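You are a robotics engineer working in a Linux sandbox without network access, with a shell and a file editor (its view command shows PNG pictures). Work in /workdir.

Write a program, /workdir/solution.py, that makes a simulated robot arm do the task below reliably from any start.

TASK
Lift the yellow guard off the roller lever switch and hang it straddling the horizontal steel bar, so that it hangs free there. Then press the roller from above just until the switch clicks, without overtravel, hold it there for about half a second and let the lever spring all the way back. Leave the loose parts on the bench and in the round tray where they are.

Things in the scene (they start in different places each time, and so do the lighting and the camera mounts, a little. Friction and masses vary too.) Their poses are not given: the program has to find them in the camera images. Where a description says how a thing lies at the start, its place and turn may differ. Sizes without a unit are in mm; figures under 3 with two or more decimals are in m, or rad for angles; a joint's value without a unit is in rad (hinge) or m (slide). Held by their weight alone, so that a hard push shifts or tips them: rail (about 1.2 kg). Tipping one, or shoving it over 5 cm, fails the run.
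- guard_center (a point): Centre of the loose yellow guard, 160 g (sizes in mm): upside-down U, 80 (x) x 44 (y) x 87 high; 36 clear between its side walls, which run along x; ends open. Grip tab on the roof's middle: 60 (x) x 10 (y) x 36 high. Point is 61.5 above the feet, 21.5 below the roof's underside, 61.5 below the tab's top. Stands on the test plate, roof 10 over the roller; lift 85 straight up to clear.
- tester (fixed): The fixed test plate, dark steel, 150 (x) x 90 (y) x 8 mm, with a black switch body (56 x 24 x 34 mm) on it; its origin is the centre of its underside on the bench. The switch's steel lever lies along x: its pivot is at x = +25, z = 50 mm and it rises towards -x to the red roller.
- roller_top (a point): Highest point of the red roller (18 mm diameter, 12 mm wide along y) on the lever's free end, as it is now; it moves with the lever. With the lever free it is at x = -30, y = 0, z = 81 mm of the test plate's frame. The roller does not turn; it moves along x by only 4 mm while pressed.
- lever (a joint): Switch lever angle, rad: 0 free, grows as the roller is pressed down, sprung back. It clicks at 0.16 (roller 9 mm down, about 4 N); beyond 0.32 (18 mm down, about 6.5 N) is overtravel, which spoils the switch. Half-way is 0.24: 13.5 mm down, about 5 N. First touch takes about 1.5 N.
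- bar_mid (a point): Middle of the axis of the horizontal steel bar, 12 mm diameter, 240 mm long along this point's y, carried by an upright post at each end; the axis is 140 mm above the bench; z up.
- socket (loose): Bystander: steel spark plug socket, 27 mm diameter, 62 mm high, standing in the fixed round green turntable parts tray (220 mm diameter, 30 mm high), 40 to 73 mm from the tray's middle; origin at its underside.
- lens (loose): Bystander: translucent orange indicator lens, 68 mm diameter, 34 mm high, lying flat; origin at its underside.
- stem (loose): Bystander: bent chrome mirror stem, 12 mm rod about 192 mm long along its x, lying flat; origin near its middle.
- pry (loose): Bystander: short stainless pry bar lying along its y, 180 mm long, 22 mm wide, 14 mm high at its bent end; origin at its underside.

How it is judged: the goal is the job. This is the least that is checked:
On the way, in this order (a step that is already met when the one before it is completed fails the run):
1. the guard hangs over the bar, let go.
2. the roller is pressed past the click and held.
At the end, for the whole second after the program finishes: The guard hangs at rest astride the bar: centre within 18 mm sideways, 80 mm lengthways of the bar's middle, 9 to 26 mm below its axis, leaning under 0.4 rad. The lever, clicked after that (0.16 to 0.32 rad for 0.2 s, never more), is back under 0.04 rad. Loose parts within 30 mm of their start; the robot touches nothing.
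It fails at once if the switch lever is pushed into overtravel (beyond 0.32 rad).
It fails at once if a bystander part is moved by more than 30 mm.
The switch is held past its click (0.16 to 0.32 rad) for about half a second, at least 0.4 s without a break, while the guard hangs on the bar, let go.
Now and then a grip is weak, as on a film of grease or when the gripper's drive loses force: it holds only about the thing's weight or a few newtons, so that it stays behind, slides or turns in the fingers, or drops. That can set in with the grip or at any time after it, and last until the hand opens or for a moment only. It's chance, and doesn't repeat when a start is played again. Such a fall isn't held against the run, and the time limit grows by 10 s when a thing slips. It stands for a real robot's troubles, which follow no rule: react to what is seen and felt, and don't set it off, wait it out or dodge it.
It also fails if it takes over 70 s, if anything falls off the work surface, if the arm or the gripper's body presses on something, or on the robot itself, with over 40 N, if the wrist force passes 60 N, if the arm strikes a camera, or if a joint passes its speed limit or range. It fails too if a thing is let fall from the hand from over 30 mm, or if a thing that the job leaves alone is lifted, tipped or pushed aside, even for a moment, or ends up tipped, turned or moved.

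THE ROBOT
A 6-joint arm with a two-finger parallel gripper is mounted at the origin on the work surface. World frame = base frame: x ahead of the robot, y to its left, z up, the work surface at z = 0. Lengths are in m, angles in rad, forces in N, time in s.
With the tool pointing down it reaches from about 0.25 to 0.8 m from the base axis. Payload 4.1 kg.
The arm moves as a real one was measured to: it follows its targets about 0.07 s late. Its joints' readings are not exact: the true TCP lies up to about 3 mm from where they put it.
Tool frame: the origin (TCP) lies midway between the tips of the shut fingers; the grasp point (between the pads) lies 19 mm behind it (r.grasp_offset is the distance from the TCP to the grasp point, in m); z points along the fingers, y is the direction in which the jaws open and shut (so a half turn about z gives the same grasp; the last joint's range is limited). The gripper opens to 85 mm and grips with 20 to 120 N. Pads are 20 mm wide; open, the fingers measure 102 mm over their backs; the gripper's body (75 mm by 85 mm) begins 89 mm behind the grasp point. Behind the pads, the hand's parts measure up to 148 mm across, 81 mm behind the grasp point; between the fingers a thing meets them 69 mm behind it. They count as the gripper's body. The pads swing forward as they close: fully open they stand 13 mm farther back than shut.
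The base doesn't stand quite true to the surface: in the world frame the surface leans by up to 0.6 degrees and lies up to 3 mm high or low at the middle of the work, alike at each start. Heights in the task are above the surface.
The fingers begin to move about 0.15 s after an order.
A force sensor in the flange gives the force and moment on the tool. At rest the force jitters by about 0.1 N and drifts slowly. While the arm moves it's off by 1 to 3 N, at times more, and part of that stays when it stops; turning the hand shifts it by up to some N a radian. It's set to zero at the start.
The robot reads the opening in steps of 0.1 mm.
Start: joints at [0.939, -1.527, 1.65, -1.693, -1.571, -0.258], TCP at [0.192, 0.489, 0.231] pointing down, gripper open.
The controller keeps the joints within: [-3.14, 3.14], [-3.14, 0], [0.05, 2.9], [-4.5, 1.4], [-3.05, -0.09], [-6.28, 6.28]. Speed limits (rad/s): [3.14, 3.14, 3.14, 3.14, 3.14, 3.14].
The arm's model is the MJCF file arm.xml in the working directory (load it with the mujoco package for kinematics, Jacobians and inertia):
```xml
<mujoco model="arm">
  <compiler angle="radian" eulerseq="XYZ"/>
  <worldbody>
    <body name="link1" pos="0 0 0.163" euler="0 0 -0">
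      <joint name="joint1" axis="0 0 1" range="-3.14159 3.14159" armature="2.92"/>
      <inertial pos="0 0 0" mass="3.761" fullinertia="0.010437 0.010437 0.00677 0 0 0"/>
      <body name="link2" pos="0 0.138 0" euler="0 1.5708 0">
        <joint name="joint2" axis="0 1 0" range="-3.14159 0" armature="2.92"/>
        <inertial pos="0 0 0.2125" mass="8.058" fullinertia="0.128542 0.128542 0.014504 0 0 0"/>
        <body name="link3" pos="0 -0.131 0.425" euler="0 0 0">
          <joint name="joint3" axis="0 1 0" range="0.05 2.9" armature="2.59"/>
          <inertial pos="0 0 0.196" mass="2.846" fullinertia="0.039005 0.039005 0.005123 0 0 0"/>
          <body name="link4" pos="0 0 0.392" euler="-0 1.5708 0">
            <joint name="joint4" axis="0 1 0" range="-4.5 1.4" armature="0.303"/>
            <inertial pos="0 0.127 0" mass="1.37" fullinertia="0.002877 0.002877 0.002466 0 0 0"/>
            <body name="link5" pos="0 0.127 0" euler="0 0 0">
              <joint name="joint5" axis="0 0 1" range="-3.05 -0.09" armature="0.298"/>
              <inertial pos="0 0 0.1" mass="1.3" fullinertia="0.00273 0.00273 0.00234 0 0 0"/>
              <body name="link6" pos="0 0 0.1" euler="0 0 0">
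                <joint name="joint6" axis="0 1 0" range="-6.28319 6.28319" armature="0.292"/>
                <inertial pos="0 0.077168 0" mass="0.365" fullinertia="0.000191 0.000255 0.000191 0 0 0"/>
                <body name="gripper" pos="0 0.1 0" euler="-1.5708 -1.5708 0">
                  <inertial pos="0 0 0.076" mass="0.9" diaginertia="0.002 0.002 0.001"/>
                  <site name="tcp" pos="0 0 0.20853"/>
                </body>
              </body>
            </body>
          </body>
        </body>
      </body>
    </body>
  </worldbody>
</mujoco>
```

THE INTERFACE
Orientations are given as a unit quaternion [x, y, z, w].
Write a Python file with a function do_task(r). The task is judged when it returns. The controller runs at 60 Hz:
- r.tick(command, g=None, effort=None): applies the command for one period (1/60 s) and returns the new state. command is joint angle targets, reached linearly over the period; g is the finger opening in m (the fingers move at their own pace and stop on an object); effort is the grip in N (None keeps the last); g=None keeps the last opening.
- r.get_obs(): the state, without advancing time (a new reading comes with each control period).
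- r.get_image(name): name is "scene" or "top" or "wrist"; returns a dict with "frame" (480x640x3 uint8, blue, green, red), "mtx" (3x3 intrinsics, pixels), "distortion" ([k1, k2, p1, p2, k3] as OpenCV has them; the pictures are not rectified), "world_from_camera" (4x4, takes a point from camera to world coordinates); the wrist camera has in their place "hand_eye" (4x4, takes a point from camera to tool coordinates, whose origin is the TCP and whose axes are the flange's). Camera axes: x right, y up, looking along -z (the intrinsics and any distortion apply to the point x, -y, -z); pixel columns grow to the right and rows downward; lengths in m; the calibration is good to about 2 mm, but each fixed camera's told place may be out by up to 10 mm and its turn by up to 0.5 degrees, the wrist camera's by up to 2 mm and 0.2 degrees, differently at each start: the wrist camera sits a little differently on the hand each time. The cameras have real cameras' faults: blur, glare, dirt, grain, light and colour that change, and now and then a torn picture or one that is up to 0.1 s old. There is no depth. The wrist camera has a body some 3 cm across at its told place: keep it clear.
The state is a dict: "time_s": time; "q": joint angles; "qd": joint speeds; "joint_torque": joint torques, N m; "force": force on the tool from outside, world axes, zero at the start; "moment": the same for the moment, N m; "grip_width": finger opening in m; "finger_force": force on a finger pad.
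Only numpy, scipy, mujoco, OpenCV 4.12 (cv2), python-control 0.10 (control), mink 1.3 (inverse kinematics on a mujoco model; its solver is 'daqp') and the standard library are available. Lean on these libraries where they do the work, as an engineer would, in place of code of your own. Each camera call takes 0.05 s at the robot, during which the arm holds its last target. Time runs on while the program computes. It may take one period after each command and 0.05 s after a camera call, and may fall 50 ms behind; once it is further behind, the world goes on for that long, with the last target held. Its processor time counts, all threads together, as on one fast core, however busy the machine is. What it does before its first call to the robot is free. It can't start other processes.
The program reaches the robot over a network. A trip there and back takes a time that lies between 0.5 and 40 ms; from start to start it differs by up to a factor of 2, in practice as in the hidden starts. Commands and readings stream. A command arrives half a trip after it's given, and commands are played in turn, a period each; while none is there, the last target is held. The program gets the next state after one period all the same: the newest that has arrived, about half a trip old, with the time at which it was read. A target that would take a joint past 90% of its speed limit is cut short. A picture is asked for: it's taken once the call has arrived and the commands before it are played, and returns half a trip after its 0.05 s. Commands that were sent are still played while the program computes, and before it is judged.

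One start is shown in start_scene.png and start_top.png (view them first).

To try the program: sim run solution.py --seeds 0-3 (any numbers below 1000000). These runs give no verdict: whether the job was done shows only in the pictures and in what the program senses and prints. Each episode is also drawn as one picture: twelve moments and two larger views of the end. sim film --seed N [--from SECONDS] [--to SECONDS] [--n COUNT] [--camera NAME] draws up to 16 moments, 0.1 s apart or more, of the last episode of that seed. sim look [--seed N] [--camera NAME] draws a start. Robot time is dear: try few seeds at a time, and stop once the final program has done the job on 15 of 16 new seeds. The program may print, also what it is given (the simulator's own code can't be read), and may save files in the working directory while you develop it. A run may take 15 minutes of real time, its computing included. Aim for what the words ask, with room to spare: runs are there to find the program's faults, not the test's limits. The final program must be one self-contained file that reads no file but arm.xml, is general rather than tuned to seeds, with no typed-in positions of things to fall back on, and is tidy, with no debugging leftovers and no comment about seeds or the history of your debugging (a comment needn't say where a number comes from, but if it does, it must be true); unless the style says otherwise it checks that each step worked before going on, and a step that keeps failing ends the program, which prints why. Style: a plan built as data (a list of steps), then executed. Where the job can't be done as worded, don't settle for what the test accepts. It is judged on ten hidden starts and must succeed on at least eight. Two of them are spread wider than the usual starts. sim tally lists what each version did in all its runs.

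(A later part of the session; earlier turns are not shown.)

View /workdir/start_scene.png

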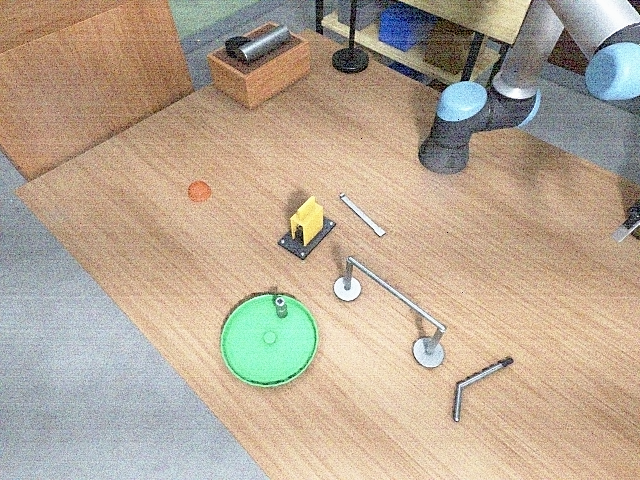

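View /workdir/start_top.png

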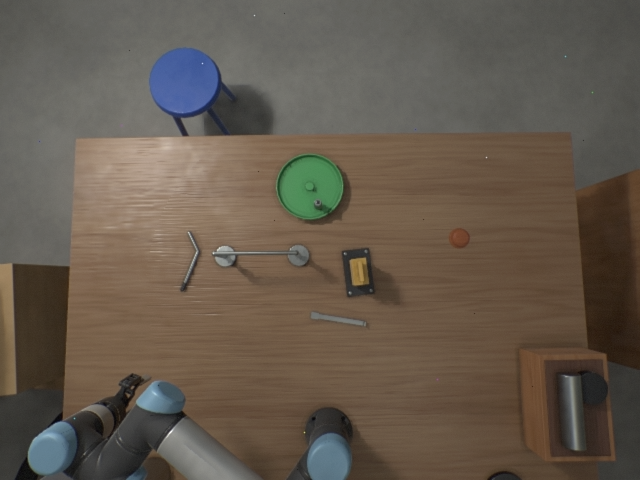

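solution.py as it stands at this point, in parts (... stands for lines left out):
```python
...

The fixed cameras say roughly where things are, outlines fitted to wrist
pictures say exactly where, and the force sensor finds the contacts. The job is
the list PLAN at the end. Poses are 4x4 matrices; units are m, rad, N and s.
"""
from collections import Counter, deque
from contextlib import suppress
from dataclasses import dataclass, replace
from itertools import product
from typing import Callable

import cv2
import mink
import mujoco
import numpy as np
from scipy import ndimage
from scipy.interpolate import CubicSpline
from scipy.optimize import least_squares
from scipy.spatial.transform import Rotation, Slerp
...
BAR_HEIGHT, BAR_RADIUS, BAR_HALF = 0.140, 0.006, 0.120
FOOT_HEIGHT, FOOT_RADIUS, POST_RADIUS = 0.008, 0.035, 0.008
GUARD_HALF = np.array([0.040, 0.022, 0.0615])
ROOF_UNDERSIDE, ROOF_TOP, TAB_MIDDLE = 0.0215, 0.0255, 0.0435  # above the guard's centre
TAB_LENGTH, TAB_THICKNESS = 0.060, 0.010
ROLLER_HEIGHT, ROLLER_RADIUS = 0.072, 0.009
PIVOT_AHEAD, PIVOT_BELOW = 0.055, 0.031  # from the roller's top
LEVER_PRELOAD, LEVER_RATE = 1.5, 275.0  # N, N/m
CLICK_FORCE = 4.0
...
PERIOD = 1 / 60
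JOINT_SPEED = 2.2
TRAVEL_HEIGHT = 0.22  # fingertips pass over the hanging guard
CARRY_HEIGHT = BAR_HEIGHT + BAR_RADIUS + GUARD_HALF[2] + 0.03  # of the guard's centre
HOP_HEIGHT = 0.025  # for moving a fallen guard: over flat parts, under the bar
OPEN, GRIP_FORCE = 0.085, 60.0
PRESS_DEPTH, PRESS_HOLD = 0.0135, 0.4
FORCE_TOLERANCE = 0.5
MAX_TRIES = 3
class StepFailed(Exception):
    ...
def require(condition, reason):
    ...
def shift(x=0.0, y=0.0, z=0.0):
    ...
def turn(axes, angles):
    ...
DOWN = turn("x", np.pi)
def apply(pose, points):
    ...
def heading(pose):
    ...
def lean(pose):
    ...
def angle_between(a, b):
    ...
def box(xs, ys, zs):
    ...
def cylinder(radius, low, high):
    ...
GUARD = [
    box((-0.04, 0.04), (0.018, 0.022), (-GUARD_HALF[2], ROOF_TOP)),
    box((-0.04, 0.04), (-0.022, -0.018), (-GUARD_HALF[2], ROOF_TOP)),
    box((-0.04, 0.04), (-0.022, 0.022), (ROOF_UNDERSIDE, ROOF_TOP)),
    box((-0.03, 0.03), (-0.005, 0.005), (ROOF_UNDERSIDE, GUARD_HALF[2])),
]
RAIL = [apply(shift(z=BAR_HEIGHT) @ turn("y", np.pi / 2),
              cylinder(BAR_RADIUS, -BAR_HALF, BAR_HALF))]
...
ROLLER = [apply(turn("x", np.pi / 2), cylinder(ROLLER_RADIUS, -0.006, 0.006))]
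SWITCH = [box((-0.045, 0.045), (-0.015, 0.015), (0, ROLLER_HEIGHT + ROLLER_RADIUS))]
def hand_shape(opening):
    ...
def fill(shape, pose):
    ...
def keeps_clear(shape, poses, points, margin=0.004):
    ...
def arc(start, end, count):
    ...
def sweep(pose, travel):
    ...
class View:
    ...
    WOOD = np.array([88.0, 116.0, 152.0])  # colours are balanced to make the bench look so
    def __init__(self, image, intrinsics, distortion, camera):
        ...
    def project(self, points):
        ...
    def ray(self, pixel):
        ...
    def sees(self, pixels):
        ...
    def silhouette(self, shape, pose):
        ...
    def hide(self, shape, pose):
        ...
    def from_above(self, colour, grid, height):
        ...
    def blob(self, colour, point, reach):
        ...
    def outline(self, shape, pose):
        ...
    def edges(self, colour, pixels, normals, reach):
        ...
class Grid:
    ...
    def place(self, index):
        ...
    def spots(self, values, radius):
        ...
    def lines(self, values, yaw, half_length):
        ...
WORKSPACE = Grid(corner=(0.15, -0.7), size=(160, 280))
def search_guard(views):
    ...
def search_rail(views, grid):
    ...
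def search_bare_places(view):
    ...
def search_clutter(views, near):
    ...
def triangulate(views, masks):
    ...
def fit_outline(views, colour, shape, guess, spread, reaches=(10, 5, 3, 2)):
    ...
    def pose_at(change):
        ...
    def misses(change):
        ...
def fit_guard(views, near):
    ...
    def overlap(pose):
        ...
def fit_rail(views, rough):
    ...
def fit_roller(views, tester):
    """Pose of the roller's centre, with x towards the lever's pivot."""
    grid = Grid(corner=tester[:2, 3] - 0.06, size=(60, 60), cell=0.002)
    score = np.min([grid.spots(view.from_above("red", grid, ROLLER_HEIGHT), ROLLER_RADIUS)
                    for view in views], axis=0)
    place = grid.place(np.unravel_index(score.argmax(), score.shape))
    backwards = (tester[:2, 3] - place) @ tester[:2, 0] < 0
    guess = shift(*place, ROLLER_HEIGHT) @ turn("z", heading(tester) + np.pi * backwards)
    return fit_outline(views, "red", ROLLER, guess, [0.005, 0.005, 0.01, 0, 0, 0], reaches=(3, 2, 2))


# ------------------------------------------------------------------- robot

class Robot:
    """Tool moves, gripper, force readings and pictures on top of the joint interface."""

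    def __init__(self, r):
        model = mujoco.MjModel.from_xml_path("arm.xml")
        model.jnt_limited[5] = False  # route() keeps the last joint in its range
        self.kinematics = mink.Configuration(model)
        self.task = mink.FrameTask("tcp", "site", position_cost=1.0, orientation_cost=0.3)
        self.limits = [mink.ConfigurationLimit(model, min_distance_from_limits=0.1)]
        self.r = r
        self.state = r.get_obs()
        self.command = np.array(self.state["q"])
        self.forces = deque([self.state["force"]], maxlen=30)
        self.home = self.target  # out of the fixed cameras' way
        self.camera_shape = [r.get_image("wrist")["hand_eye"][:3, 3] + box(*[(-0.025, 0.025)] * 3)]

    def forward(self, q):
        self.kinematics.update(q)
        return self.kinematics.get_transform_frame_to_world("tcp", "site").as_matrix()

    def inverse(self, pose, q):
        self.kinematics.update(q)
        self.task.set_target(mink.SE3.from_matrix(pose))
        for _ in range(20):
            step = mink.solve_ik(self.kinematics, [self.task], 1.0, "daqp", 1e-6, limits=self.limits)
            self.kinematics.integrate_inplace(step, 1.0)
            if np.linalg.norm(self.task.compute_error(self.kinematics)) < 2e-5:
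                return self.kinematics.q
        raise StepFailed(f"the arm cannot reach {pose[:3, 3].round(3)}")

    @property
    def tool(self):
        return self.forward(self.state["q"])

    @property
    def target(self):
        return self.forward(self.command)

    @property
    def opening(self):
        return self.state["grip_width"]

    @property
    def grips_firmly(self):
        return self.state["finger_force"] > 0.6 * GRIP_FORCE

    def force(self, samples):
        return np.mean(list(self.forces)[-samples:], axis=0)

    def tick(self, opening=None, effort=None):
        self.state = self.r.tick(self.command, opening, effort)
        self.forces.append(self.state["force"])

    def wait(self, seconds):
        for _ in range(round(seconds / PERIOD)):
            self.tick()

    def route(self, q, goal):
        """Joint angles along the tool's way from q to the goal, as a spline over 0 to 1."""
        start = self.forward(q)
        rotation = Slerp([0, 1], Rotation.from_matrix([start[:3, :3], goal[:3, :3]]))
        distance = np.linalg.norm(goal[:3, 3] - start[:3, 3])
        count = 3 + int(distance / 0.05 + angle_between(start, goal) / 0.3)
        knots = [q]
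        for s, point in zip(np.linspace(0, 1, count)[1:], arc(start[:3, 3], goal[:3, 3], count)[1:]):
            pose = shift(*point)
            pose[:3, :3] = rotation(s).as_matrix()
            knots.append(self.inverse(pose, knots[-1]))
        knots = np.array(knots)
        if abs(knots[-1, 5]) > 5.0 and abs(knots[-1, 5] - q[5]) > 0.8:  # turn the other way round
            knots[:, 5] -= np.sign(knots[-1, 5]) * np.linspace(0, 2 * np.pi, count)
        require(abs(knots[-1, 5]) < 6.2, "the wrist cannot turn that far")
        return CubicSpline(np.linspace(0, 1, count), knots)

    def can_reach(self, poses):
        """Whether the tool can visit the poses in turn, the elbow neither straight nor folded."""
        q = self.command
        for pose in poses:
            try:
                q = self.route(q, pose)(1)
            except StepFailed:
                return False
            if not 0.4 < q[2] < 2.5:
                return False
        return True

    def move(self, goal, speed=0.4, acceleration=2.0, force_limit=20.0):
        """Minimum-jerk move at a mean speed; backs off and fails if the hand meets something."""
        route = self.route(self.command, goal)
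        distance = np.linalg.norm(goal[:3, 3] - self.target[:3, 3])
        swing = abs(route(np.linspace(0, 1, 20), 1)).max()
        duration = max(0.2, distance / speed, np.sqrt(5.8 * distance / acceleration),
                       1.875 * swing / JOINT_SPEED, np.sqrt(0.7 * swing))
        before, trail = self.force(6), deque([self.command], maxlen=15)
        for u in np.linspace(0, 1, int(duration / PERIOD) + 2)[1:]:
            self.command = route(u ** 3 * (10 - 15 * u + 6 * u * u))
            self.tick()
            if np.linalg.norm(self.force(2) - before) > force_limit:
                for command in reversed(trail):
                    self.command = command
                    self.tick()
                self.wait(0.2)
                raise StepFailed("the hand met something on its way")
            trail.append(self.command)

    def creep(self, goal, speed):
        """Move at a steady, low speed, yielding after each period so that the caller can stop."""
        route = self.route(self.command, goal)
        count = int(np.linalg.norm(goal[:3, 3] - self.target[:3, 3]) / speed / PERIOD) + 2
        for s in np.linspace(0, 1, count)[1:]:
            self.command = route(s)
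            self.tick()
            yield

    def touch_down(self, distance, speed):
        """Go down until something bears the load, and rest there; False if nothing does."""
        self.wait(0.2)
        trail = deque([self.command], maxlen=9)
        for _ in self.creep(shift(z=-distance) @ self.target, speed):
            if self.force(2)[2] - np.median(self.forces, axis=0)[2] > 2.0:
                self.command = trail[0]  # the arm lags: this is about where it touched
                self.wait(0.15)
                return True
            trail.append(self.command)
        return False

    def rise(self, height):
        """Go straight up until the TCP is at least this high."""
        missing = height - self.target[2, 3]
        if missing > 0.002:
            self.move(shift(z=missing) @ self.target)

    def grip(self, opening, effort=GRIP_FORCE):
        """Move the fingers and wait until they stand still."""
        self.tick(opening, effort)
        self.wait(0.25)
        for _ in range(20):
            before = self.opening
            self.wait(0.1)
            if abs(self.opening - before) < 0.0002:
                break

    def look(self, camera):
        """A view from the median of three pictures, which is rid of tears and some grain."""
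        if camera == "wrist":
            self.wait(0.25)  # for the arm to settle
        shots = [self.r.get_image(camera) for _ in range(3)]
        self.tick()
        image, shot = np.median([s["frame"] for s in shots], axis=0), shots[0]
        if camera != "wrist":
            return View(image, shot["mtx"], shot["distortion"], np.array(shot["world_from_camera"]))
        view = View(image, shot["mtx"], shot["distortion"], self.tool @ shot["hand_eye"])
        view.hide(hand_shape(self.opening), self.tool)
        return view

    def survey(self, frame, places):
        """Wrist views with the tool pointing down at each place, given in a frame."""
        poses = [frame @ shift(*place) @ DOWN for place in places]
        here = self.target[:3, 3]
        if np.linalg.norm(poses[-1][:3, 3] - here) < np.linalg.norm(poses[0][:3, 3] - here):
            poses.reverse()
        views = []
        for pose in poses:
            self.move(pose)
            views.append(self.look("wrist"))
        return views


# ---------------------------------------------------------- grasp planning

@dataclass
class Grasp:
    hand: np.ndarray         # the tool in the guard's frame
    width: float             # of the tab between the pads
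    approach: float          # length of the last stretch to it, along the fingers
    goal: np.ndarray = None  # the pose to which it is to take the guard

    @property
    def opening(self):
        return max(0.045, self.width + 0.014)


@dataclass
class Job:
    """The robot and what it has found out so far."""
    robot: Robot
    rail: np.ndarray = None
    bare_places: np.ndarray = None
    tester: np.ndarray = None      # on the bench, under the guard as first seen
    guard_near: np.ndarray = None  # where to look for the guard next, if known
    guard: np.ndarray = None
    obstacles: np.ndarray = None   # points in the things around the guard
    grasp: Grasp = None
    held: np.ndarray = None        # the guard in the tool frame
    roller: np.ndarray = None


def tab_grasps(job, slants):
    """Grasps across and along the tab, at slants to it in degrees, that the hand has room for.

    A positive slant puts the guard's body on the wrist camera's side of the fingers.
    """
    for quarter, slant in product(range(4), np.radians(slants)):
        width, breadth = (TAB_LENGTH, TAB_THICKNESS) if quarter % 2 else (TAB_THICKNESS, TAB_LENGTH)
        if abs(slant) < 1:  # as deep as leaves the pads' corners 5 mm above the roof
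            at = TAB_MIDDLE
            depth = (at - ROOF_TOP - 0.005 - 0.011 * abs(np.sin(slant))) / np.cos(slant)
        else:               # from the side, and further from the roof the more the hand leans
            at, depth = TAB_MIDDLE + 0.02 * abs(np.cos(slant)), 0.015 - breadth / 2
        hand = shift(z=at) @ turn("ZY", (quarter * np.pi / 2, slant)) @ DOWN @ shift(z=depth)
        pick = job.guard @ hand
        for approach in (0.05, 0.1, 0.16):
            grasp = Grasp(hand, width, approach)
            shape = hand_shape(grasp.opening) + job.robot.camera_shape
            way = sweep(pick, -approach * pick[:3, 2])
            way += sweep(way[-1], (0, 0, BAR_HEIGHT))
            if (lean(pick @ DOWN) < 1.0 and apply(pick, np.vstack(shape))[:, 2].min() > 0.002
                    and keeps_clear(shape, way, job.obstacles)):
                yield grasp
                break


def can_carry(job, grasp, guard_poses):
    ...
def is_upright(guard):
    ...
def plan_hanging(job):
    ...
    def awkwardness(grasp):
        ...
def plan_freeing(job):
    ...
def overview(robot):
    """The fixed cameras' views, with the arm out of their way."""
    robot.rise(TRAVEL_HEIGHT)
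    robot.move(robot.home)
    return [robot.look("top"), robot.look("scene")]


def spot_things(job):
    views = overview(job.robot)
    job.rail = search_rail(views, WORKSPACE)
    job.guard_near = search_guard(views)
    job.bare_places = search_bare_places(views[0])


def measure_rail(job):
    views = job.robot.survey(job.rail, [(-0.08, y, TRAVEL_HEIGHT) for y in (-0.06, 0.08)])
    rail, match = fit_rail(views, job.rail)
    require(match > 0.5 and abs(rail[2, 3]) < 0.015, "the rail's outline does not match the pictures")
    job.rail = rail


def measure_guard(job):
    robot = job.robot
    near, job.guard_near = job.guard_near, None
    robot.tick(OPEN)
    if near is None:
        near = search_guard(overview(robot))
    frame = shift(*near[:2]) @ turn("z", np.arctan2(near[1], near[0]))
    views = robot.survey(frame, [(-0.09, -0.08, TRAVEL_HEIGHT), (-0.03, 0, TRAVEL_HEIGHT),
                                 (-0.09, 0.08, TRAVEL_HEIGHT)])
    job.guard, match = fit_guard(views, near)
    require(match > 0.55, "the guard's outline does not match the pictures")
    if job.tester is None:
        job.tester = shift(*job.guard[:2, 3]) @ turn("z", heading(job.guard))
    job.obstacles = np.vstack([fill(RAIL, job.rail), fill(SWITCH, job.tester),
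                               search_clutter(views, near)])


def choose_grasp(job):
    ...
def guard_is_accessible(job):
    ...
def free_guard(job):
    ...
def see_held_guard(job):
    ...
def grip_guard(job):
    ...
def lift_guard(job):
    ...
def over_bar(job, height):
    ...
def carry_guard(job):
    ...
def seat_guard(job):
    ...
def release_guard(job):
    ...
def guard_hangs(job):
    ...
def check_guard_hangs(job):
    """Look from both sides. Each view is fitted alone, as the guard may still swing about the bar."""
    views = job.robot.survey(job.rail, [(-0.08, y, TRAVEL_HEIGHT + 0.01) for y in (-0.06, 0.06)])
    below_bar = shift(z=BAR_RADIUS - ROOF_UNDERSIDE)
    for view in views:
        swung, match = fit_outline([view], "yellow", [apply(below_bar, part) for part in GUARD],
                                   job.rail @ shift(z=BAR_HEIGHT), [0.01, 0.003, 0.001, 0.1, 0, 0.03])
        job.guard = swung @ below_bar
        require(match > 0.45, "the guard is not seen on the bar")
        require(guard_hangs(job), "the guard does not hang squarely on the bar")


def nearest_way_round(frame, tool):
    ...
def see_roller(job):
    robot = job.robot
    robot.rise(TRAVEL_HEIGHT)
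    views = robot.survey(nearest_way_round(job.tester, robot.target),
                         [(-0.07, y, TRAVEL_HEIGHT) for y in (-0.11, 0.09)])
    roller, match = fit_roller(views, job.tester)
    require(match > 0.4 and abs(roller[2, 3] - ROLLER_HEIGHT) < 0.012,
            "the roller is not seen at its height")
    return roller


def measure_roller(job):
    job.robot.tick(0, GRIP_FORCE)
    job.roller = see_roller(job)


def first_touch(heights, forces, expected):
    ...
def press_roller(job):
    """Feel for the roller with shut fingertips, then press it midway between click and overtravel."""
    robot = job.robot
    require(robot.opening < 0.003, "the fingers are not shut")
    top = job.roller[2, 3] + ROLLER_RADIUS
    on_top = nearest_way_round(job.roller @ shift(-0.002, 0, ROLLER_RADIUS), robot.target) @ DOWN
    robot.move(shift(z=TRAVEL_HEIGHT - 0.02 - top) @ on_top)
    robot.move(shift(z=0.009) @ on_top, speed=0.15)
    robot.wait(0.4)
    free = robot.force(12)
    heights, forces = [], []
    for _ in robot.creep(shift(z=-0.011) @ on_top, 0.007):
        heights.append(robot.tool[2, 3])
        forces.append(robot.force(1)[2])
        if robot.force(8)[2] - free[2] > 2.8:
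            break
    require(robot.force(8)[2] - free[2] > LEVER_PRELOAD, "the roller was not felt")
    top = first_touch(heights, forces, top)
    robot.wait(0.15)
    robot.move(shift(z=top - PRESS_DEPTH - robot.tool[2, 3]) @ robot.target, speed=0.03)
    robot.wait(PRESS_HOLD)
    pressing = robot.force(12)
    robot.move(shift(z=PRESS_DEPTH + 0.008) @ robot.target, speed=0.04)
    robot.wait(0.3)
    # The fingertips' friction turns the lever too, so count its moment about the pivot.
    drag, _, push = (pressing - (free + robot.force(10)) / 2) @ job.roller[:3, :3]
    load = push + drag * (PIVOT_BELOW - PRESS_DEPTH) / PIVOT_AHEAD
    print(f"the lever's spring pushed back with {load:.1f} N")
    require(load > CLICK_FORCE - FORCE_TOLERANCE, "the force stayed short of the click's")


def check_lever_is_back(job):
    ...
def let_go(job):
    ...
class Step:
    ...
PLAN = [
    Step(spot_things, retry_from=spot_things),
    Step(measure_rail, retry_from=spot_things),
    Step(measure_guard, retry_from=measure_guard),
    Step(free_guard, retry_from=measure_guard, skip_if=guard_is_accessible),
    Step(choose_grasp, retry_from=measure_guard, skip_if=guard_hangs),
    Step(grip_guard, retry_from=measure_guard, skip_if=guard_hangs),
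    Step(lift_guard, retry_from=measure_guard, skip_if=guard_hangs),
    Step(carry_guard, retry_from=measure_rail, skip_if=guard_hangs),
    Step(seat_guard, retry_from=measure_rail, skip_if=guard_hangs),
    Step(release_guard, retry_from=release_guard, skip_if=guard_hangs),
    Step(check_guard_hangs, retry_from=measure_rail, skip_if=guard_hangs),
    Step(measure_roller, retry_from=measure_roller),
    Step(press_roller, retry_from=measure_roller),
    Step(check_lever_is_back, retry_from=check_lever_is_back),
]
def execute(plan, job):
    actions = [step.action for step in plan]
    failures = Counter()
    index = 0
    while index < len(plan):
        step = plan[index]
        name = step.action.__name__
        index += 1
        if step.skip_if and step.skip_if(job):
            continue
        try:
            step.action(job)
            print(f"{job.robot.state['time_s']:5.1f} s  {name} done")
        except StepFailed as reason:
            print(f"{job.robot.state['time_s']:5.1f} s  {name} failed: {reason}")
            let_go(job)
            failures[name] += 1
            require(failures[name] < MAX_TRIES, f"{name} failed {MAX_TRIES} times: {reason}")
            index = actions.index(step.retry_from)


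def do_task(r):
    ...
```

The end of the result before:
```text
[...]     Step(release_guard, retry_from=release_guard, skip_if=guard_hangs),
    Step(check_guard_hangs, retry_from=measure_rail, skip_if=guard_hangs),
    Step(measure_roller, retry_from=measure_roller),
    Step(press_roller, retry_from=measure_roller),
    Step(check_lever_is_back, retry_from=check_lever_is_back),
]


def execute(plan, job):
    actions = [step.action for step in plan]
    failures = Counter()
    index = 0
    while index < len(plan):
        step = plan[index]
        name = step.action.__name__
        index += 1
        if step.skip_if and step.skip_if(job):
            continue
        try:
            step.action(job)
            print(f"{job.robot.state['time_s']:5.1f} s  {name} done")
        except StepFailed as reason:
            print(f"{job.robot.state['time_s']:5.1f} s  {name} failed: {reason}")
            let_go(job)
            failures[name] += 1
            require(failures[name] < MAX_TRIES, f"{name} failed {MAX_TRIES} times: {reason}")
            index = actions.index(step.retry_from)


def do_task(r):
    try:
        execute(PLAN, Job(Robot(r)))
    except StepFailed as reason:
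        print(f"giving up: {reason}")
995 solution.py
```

```bash
cd /workdir; python - <<'E'
from dev.ed import *
import dev.ed as e
between("\n    def survey(self","\n\n# ---------------------------------------------------------- grasp","")
rep('''def spot_things''','''def survey(job, frame, places):
    """Wrist views with the tool pointing down at each place, given in a frame."""
    robot = job.robot
    # After a failure the places move a little, in case dirt or glare was in the way.
    frame = frame @ shift(x=(0, -0.02, 0.02)[job.failures.total() % 3])
    poses = [frame @ shift(*place) @ DOWN for place in places]
    here = robot.target[:3, 3]
    if np.linalg.norm(poses[-1][:3, 3] - here) < np.linalg.norm(poses[0][:3, 3] - here):
        poses.reverse()
    views = []
    for pose in poses:
        robot.move(pose)
        views.append(robot.look("wrist"))
    return views


def spot_things''')
e.s=e.s.replace("job.robot.survey(","survey(job, ").replace("robot.survey(","survey(job, ")
rep("                                 (-0.09, 0.08,","                                (-0.09, 0.08,")
rep("                         [(-0.07, y,","                        [(-0.07, y,")
rep("    roller: np.ndarray = None\n","    roller: np.ndarray = None\n    failures: Counter = field(default_factory=Counter)  # by the step's name\n")
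rep("import dataclass, replace","import dataclass, field, replace")
rep("    failures = Counter()\n","")
rep("            failures[name] +=","            job.failures[name] +=")
rep("require(failures[name]","require(job.failures[name]")
rep("match > 0.5 and abs(rail","match > 0.4 and abs(rail")
rep('''    if job.tester is None:
''','''    if job.tester is None:
        require(is_upright(job.guard), "the guard is not seen standing over the switch")
''')
rep("if abs(slant) < 1:","if slant < 1:");rep("abs(np.sin(slant))","np.sin(slant)");rep("else:               #","else:          #")
rep("    on_top = nearest","    # The roller moves away from the pivot as it goes down, so aim 2 mm to that side.\n    on_top = nearest")
rep("def grip(self, opening, effort=GRIP_FORCE)","def grip(self, opening)")
rep("        self.tick(opening, effort)","        self.tick(opening, GRIP_FORCE)")
rep("job.robot.tick(0, GRIP_FORCE)","job.robot.tick(opening=0)")
save()
E
python -c "import solution" && sim run solution.py --seeds 100-103
```

```text
seed 100: ran (49.13 s, 1.79 s of it while the program computed)
  peaks (forces smoothed over 0.04 s; joint_speed as a share of its limit): {'wrist_N': 15.68, 'joint_speed': 0.69}
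  printed:
      0.7 s  spot_things done
      5.1 s  measure_rail done
      9.6 s  measure_guard done
      9.6 s  choose_grasp done
     13.3 s  grip_guard failed: the grip is weak
     19.7 s  measure_guard done
     19.7 s  choose_grasp done
     23.4 s  grip_guard done
     25.8 s  lift_guard done
     28.7 s  carry_guard done
     33.4 s  seat_guard done
     34.7 s  release_guard done
     36.9 s  check_guard_hangs done
     39.5 s  measure_roller done
    the lever's spring pushed back with 5.0 N
     44.8 s  press_roller done
     47.8 s  check_lever_is_back done
seed 101: ran (45.82 s, 1.93 s of it while the program computed)
  peaks (forces smoothed over 0.04 s; joint_speed as a share of its limit): {'wrist_N': 9.48, 'joint_speed': 0.69}
  printed:
      0.7 s  spot_things done
      4.2 s  measure_rail done
      8.2 s  measure_guard done
      8.2 s  choose_grasp done
     11.9 s  grip_guard failed: the grip is weak
     18.0 s  measure_guard done
     18.0 s  choose_grasp done
     21.7 s  grip_guard done
     24.1 s  lift_guard done
     26.1 s  carry_guard done
     30.1 s  seat_guard done
     31.3 s  release_guard done
     33.5 s  check_guard_hangs done
     36.2 s  measure_roller done
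    the lever's spring pushed back with 4.7 N
     41.6 s  press_roller done
     44.5 s  check_lever_is_back done
seed 102: ran (39.55 s, 1.4 s of it while the program computed)
  peaks (forces smoothed over 0.04 s; joint_speed as a share of its limit): {'wrist_N': 8.96, 'joint_speed': 0.69}
  printed:
      0.8 s  spot_things done
      5.3 s  measure_rail done
      9.8 s  measure_guard done
      9.8 s  choose_grasp done
     13.6 s  grip_guard done
     16.0 s  lift_guard done
     19.3 s  carry_guard done
     23.9 s  seat_guard done
     25.3 s  release_guard done
     27.4 s  check_guard_hangs done
     30.5 s  measure_roller done
    the lever's spring pushed back with 5.2 N
     35.2 s  press_roller done
     38.2 s  check_lever_is_back done
seed 103: ran (37.4 s, 1.4 s of it while the program computed)
  peaks (forces smoothed over 0.04 s; joint_speed as a share of its limit): {'wrist_N': 9.89, 'joint_speed': 0.68}
  printed:
      0.7 s  spot_things done
      4.6 s  measure_rail done
      8.9 s  measure_guard done
      8.9 s  choose_grasp done
     12.6 s  grip_guard done
     15.0 s  lift_guard done
     16.8 s  carry_guard done
     21.5 s  seat_guard done
     22.8 s  release_guard done
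     24.9 s  check_guard_hangs done
     27.7 s  measure_roller done
    the lever's spring pushed back with 5.0 N
     33.2 s  press_roller done
     36.1 s  check_lever_is_back done
seed 100 drawn, picture: /workdir/pics/film_24_100.png
seed 101 drawn, picture: /workdir/pics/film_24_101.png
seed 102 drawn, picture: /workdir/pics/film_24_102.png
seed 103 drawn, picture: /workdir/pics/film_24_103.png
4 run
```

```bash
cd /workdir; sim run solution.py --seeds 104-109 | grep -v -E "(things|rail|guard|grasp|roller|hangs) done"
```

```text
seed 104: ran (39.01 s, 1.35 s of it while the program computed)
  peaks (forces smoothed over 0.04 s; joint_speed as a share of its limit): {'wrist_N': 10.16, 'joint_speed': 0.69}
  printed:
    the lever's spring pushed back with 5.0 N
     37.7 s  check_lever_is_back done
seed 105: ran (38.33 s, 1.35 s of it while the program computed)
  peaks (forces smoothed over 0.04 s; joint_speed as a share of its limit): {'wrist_N': 10.0, 'joint_speed': 0.69}
  printed:
    the lever's spring pushed back with 5.0 N
     37.0 s  check_lever_is_back done
seed 106: ran (36.17 s, 1.43 s of it while the program computed)
  peaks (forces smoothed over 0.04 s; joint_speed as a share of its limit): {'wrist_N': 10.65, 'joint_speed': 0.69}
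  printed:
    the lever's spring pushed back with 5.0 N
     34.9 s  check_lever_is_back done
seed 107: ran (39.73 s, 1.44 s of it while the program computed)
  peaks (forces smoothed over 0.04 s; joint_speed as a share of its limit): {'wrist_N': 9.48, 'joint_speed': 0.69}
  printed:
    the lever's spring pushed back with 5.2 N
     38.4 s  check_lever_is_back done
seed 108: ran (39.18 s, 1.33 s of it while the program computed)
  peaks (forces smoothed over 0.04 s; joint_speed as a share of its limit): {'wrist_N': 9.28, 'joint_speed': 0.69}
  printed:
    the lever's spring pushed back with 5.0 N
     37.9 s  check_lever_is_back done
seed 109: ran (37.98 s, 1.25 s of it while the program computed)
  peaks (forces smoothed over 0.04 s; joint_speed as a share of its limit): {'wrist_N': 9.36, 'joint_speed': 0.69}
  printed:
    the lever's spring pushed back with 4.8 N
     36.7 s  check_lever_is_back done
seed 104 drawn, picture: /workdir/pics/film_30_104.png
seed 105 drawn, picture: /workdir/pics/film_30_105.png
seed 106 drawn, picture: /workdir/pics/film_30_106.png
seed 107 drawn, picture: /workdir/pics/film_30_107.png
seed 108 drawn, picture: /workdir/pics/film_30_108.png
seed 109 drawn, picture: /workdir/pics/film_30_109.png
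6 run
```

```bash
cd /workdir; sim run solution.py --seeds 110-115 | grep -v -E "(things|rail|guard|grasp|roller|hangs) done"; sim tally; python -c "
import cv2,glob,numpy as np
I=[cv2.resize(cv2.imread(glob.glob(f'pics/film_*_{s}.png')[0])[675:1000,:600],None,fx=.8,fy=.8) for s in range(100,116)]
cv2.imwrite('dev/m.png',np.vstack([np.hstack(I[i:i+4]) for i in range(0,16,4)]))
I=[(lambda F:np.hstack([F[:225,:300],F[450:675,900:]]))(cv2.imread(glob.glob(f'pics/film_*_{s}.png')[0])) for s in range(100,116)]
cv2.imwrite('dev/f.png',np.vstack([np.hstack(I[i:i+4]) for i in range(0,16,4)]))"
```

View /workdir/dev/m.png

View /workdir/dev/f.png

```text
seed 110: ran (38.36 s, 1.49 s of it while the program computed)
  peaks (forces smoothed over 0.04 s; joint_speed as a share of its limit): {'wrist_N': 9.39, 'joint_speed': 0.66}
  printed:
    the lever's spring pushed back with 5.1 N
     37.0 s  check_lever_is_back done
seed 111: ran (39.06 s, 1.48 s of it while the program computed)
  peaks (forces smoothed over 0.04 s; joint_speed as a share of its limit): {'wrist_N': 8.96, 'joint_speed': 0.69}
  printed:
    the lever's spring pushed back with 5.2 N
     37.7 s  check_lever_is_back done
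seed 112: ran (39.04 s, 1.52 s of it while the program computed)
  peaks (forces smoothed over 0.04 s; joint_speed as a share of its limit): {'wrist_N': 10.15, 'joint_speed': 0.69}
  printed:
    the lever's spring pushed back with 4.7 N
     37.7 s  check_lever_is_back done
seed 113: ran (39.86 s, 1.48 s of it while the program computed)
  peaks (forces smoothed over 0.04 s; joint_speed as a share of its limit): {'wrist_N': 9.56, 'joint_speed': 0.69}
  printed:
    the lever's spring pushed back with 5.0 N
     38.5 s  check_lever_is_back done
seed 114: ran (47.21 s, 1.78 s of it while the program computed)
  peaks (forces smoothed over 0.04 s; joint_speed as a share of its limit): {'wrist_N': 9.07, 'joint_speed': 0.68}
  printed:
     12.1 s  grip_guard failed: the grip is weak
    the lever's spring pushed back with 4.9 N
     45.9 s  check_lever_is_back done
seed 115: ran (36.69 s, 1.39 s of it while the program computed)
  peaks (forces smoothed over 0.04 s; joint_speed as a share of its limit): {'wrist_N': 9.47, 'joint_speed': 0.67}
  printed:
    the lever's spring pushed back with 5.0 N
     35.4 s  check_lever_is_back done
seed 110 drawn, picture: /workdir/pics/film_36_110.png
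seed 111 drawn, picture: /workdir/pics/film_36_111.png
seed 112 drawn, picture: /workdir/pics/film_36_112.png
seed 113 drawn, picture: /workdir/pics/film_36_113.png
seed 114 drawn, picture: /workdir/pics/film_36_114.png
seed 115 drawn, picture: /workdir/pics/film_36_115.png
6 run
version 1, dev/p0.py: 1 runs, on seeds 1; peak wrist force 0 N, highest fall 0 mm, largest shift of a thing to be left alone 0 mm
version 2, dev/p1.py: 3 runs, on seeds 6,8,11; peak wrist force 2 N, highest fall 0 mm, largest shift of a thing to be left alone 0 mm
version 3, dev/run.py: 1 runs, on seeds 2; peak wrist force 3 N, highest fall 0 mm, largest shift of a thing to be left alone 0 mm
version 4, dev/run.py: 1 runs, on seeds 2; peak wrist force 10 N, highest fall 2 mm, largest shift of a thing to be left alone 0 mm
version 5, dev/run.py: 4 runs, on seeds 8-11; peak wrist force 10 N, highest fall 0 mm, largest shift of a thing to be left alone 0 mm
version 6, dev/run_drop.py: 3 runs, on seeds 3-5; peak wrist force 18 N, highest fall 136 mm, largest shift of a thing to be left alone 0 mm
version 7, dev/run_drop.py: 2 runs, on seeds 3,5; peak wrist force 62 N, highest fall 132 mm, largest shift of a thing to be left alone 0 mm
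version 8, dev/run_drop.py: 2 runs, on seeds 10-11; peak wrist force 35 N, highest fall 122 mm, largest shift of a thing to be left alone 0 mm
version 9, dev/run_drop.py: 1 runs, on seeds 7; peak wrist force 10 N, highest fall 21 mm, largest shift of a thing to be left alone 0 mm
version 10, dev/run_drop.py: 2 runs, on seeds 10-11; peak wrist force 12 N, highest fall 130 mm, largest shift of a thing to be left alone 0 mm
version 11, solution.py as it stands: 16 runs, on seeds 100-115; peak wrist force 16 N, highest fall 0 mm, largest shift of a thing to be left alone 0 mm
```

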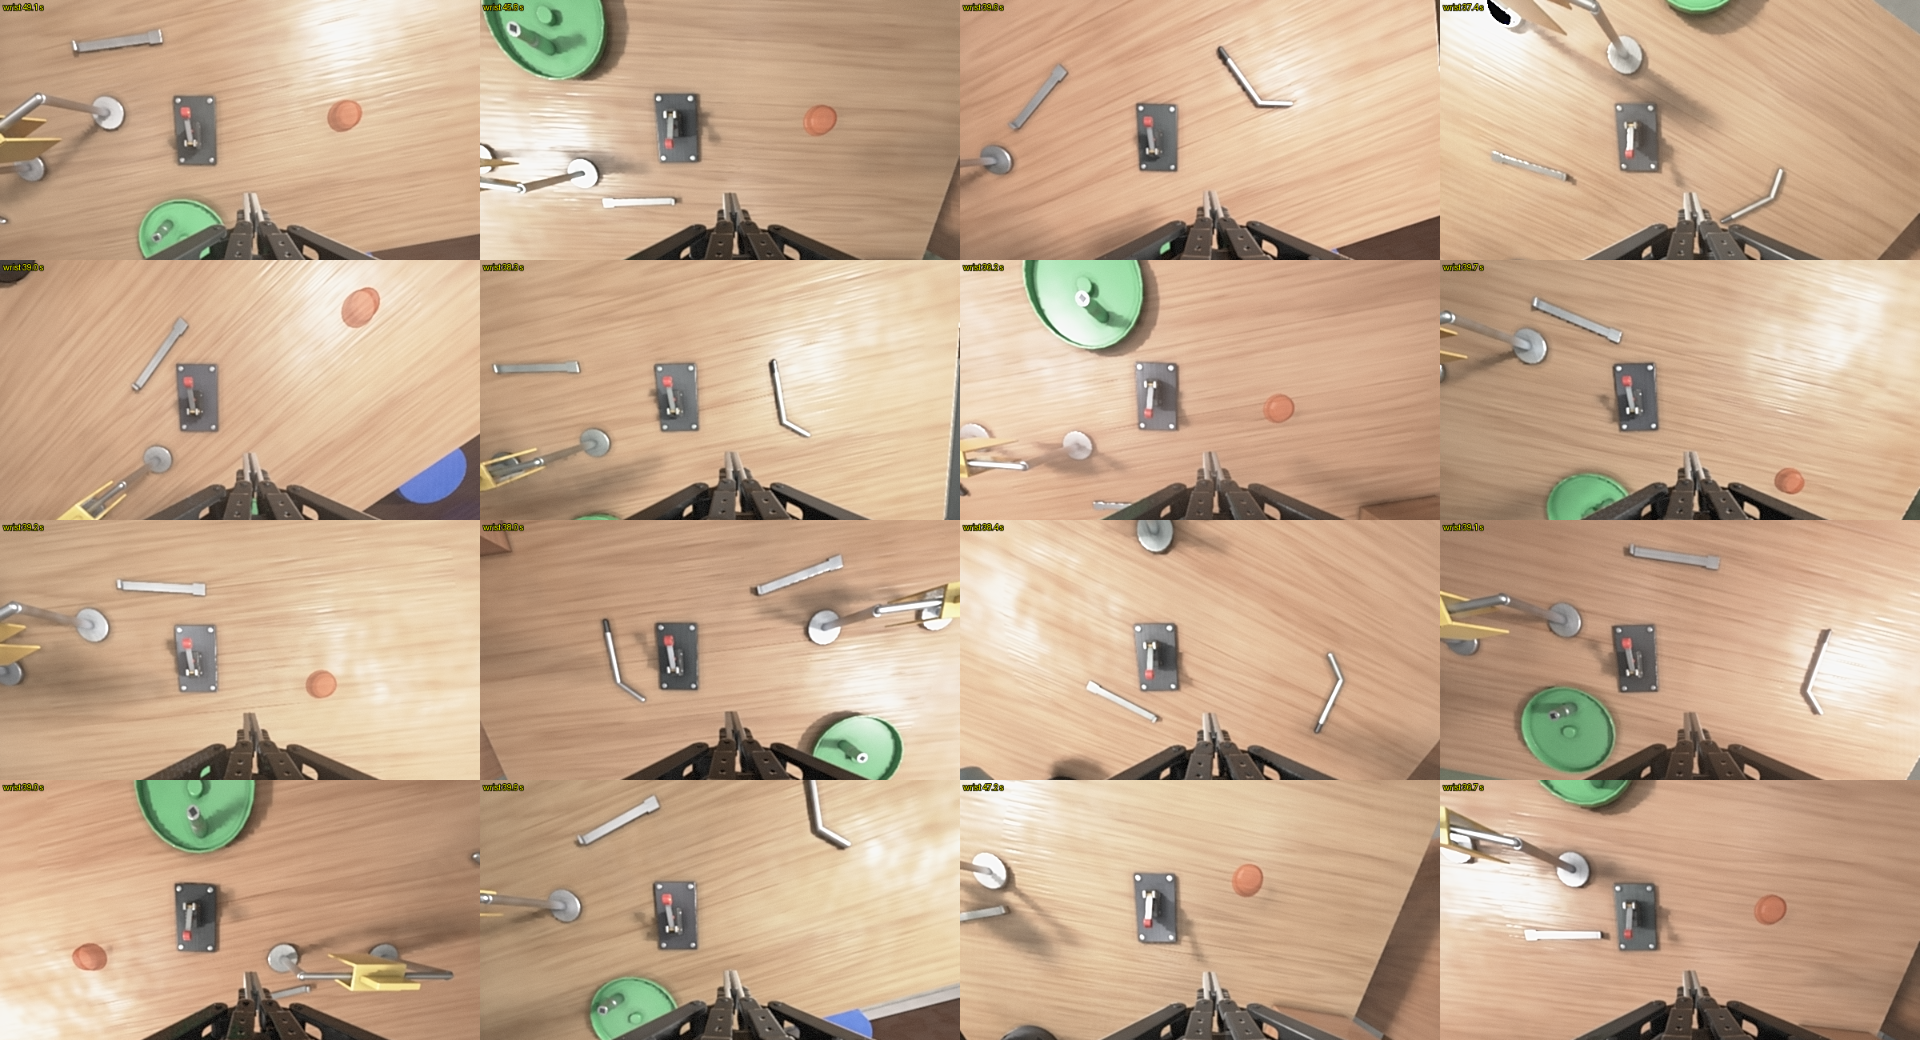

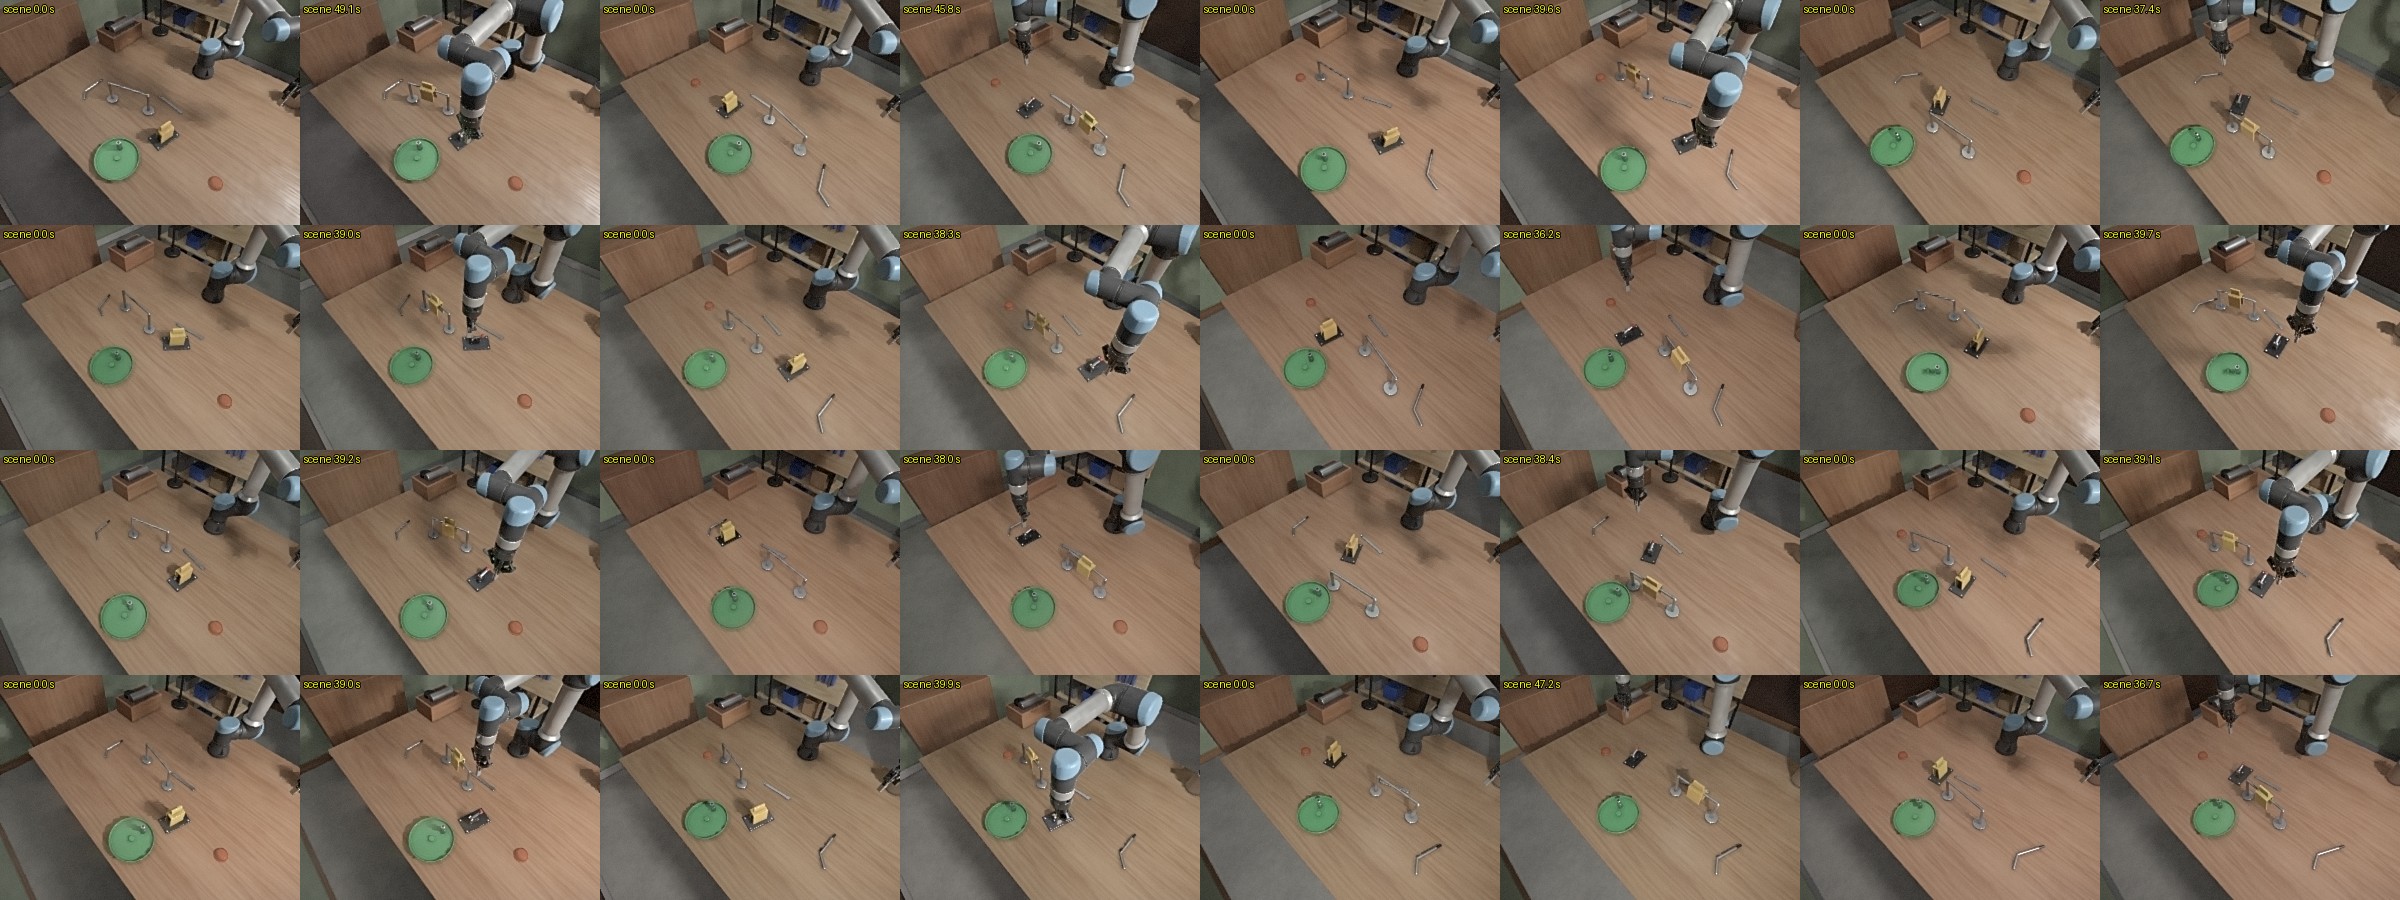

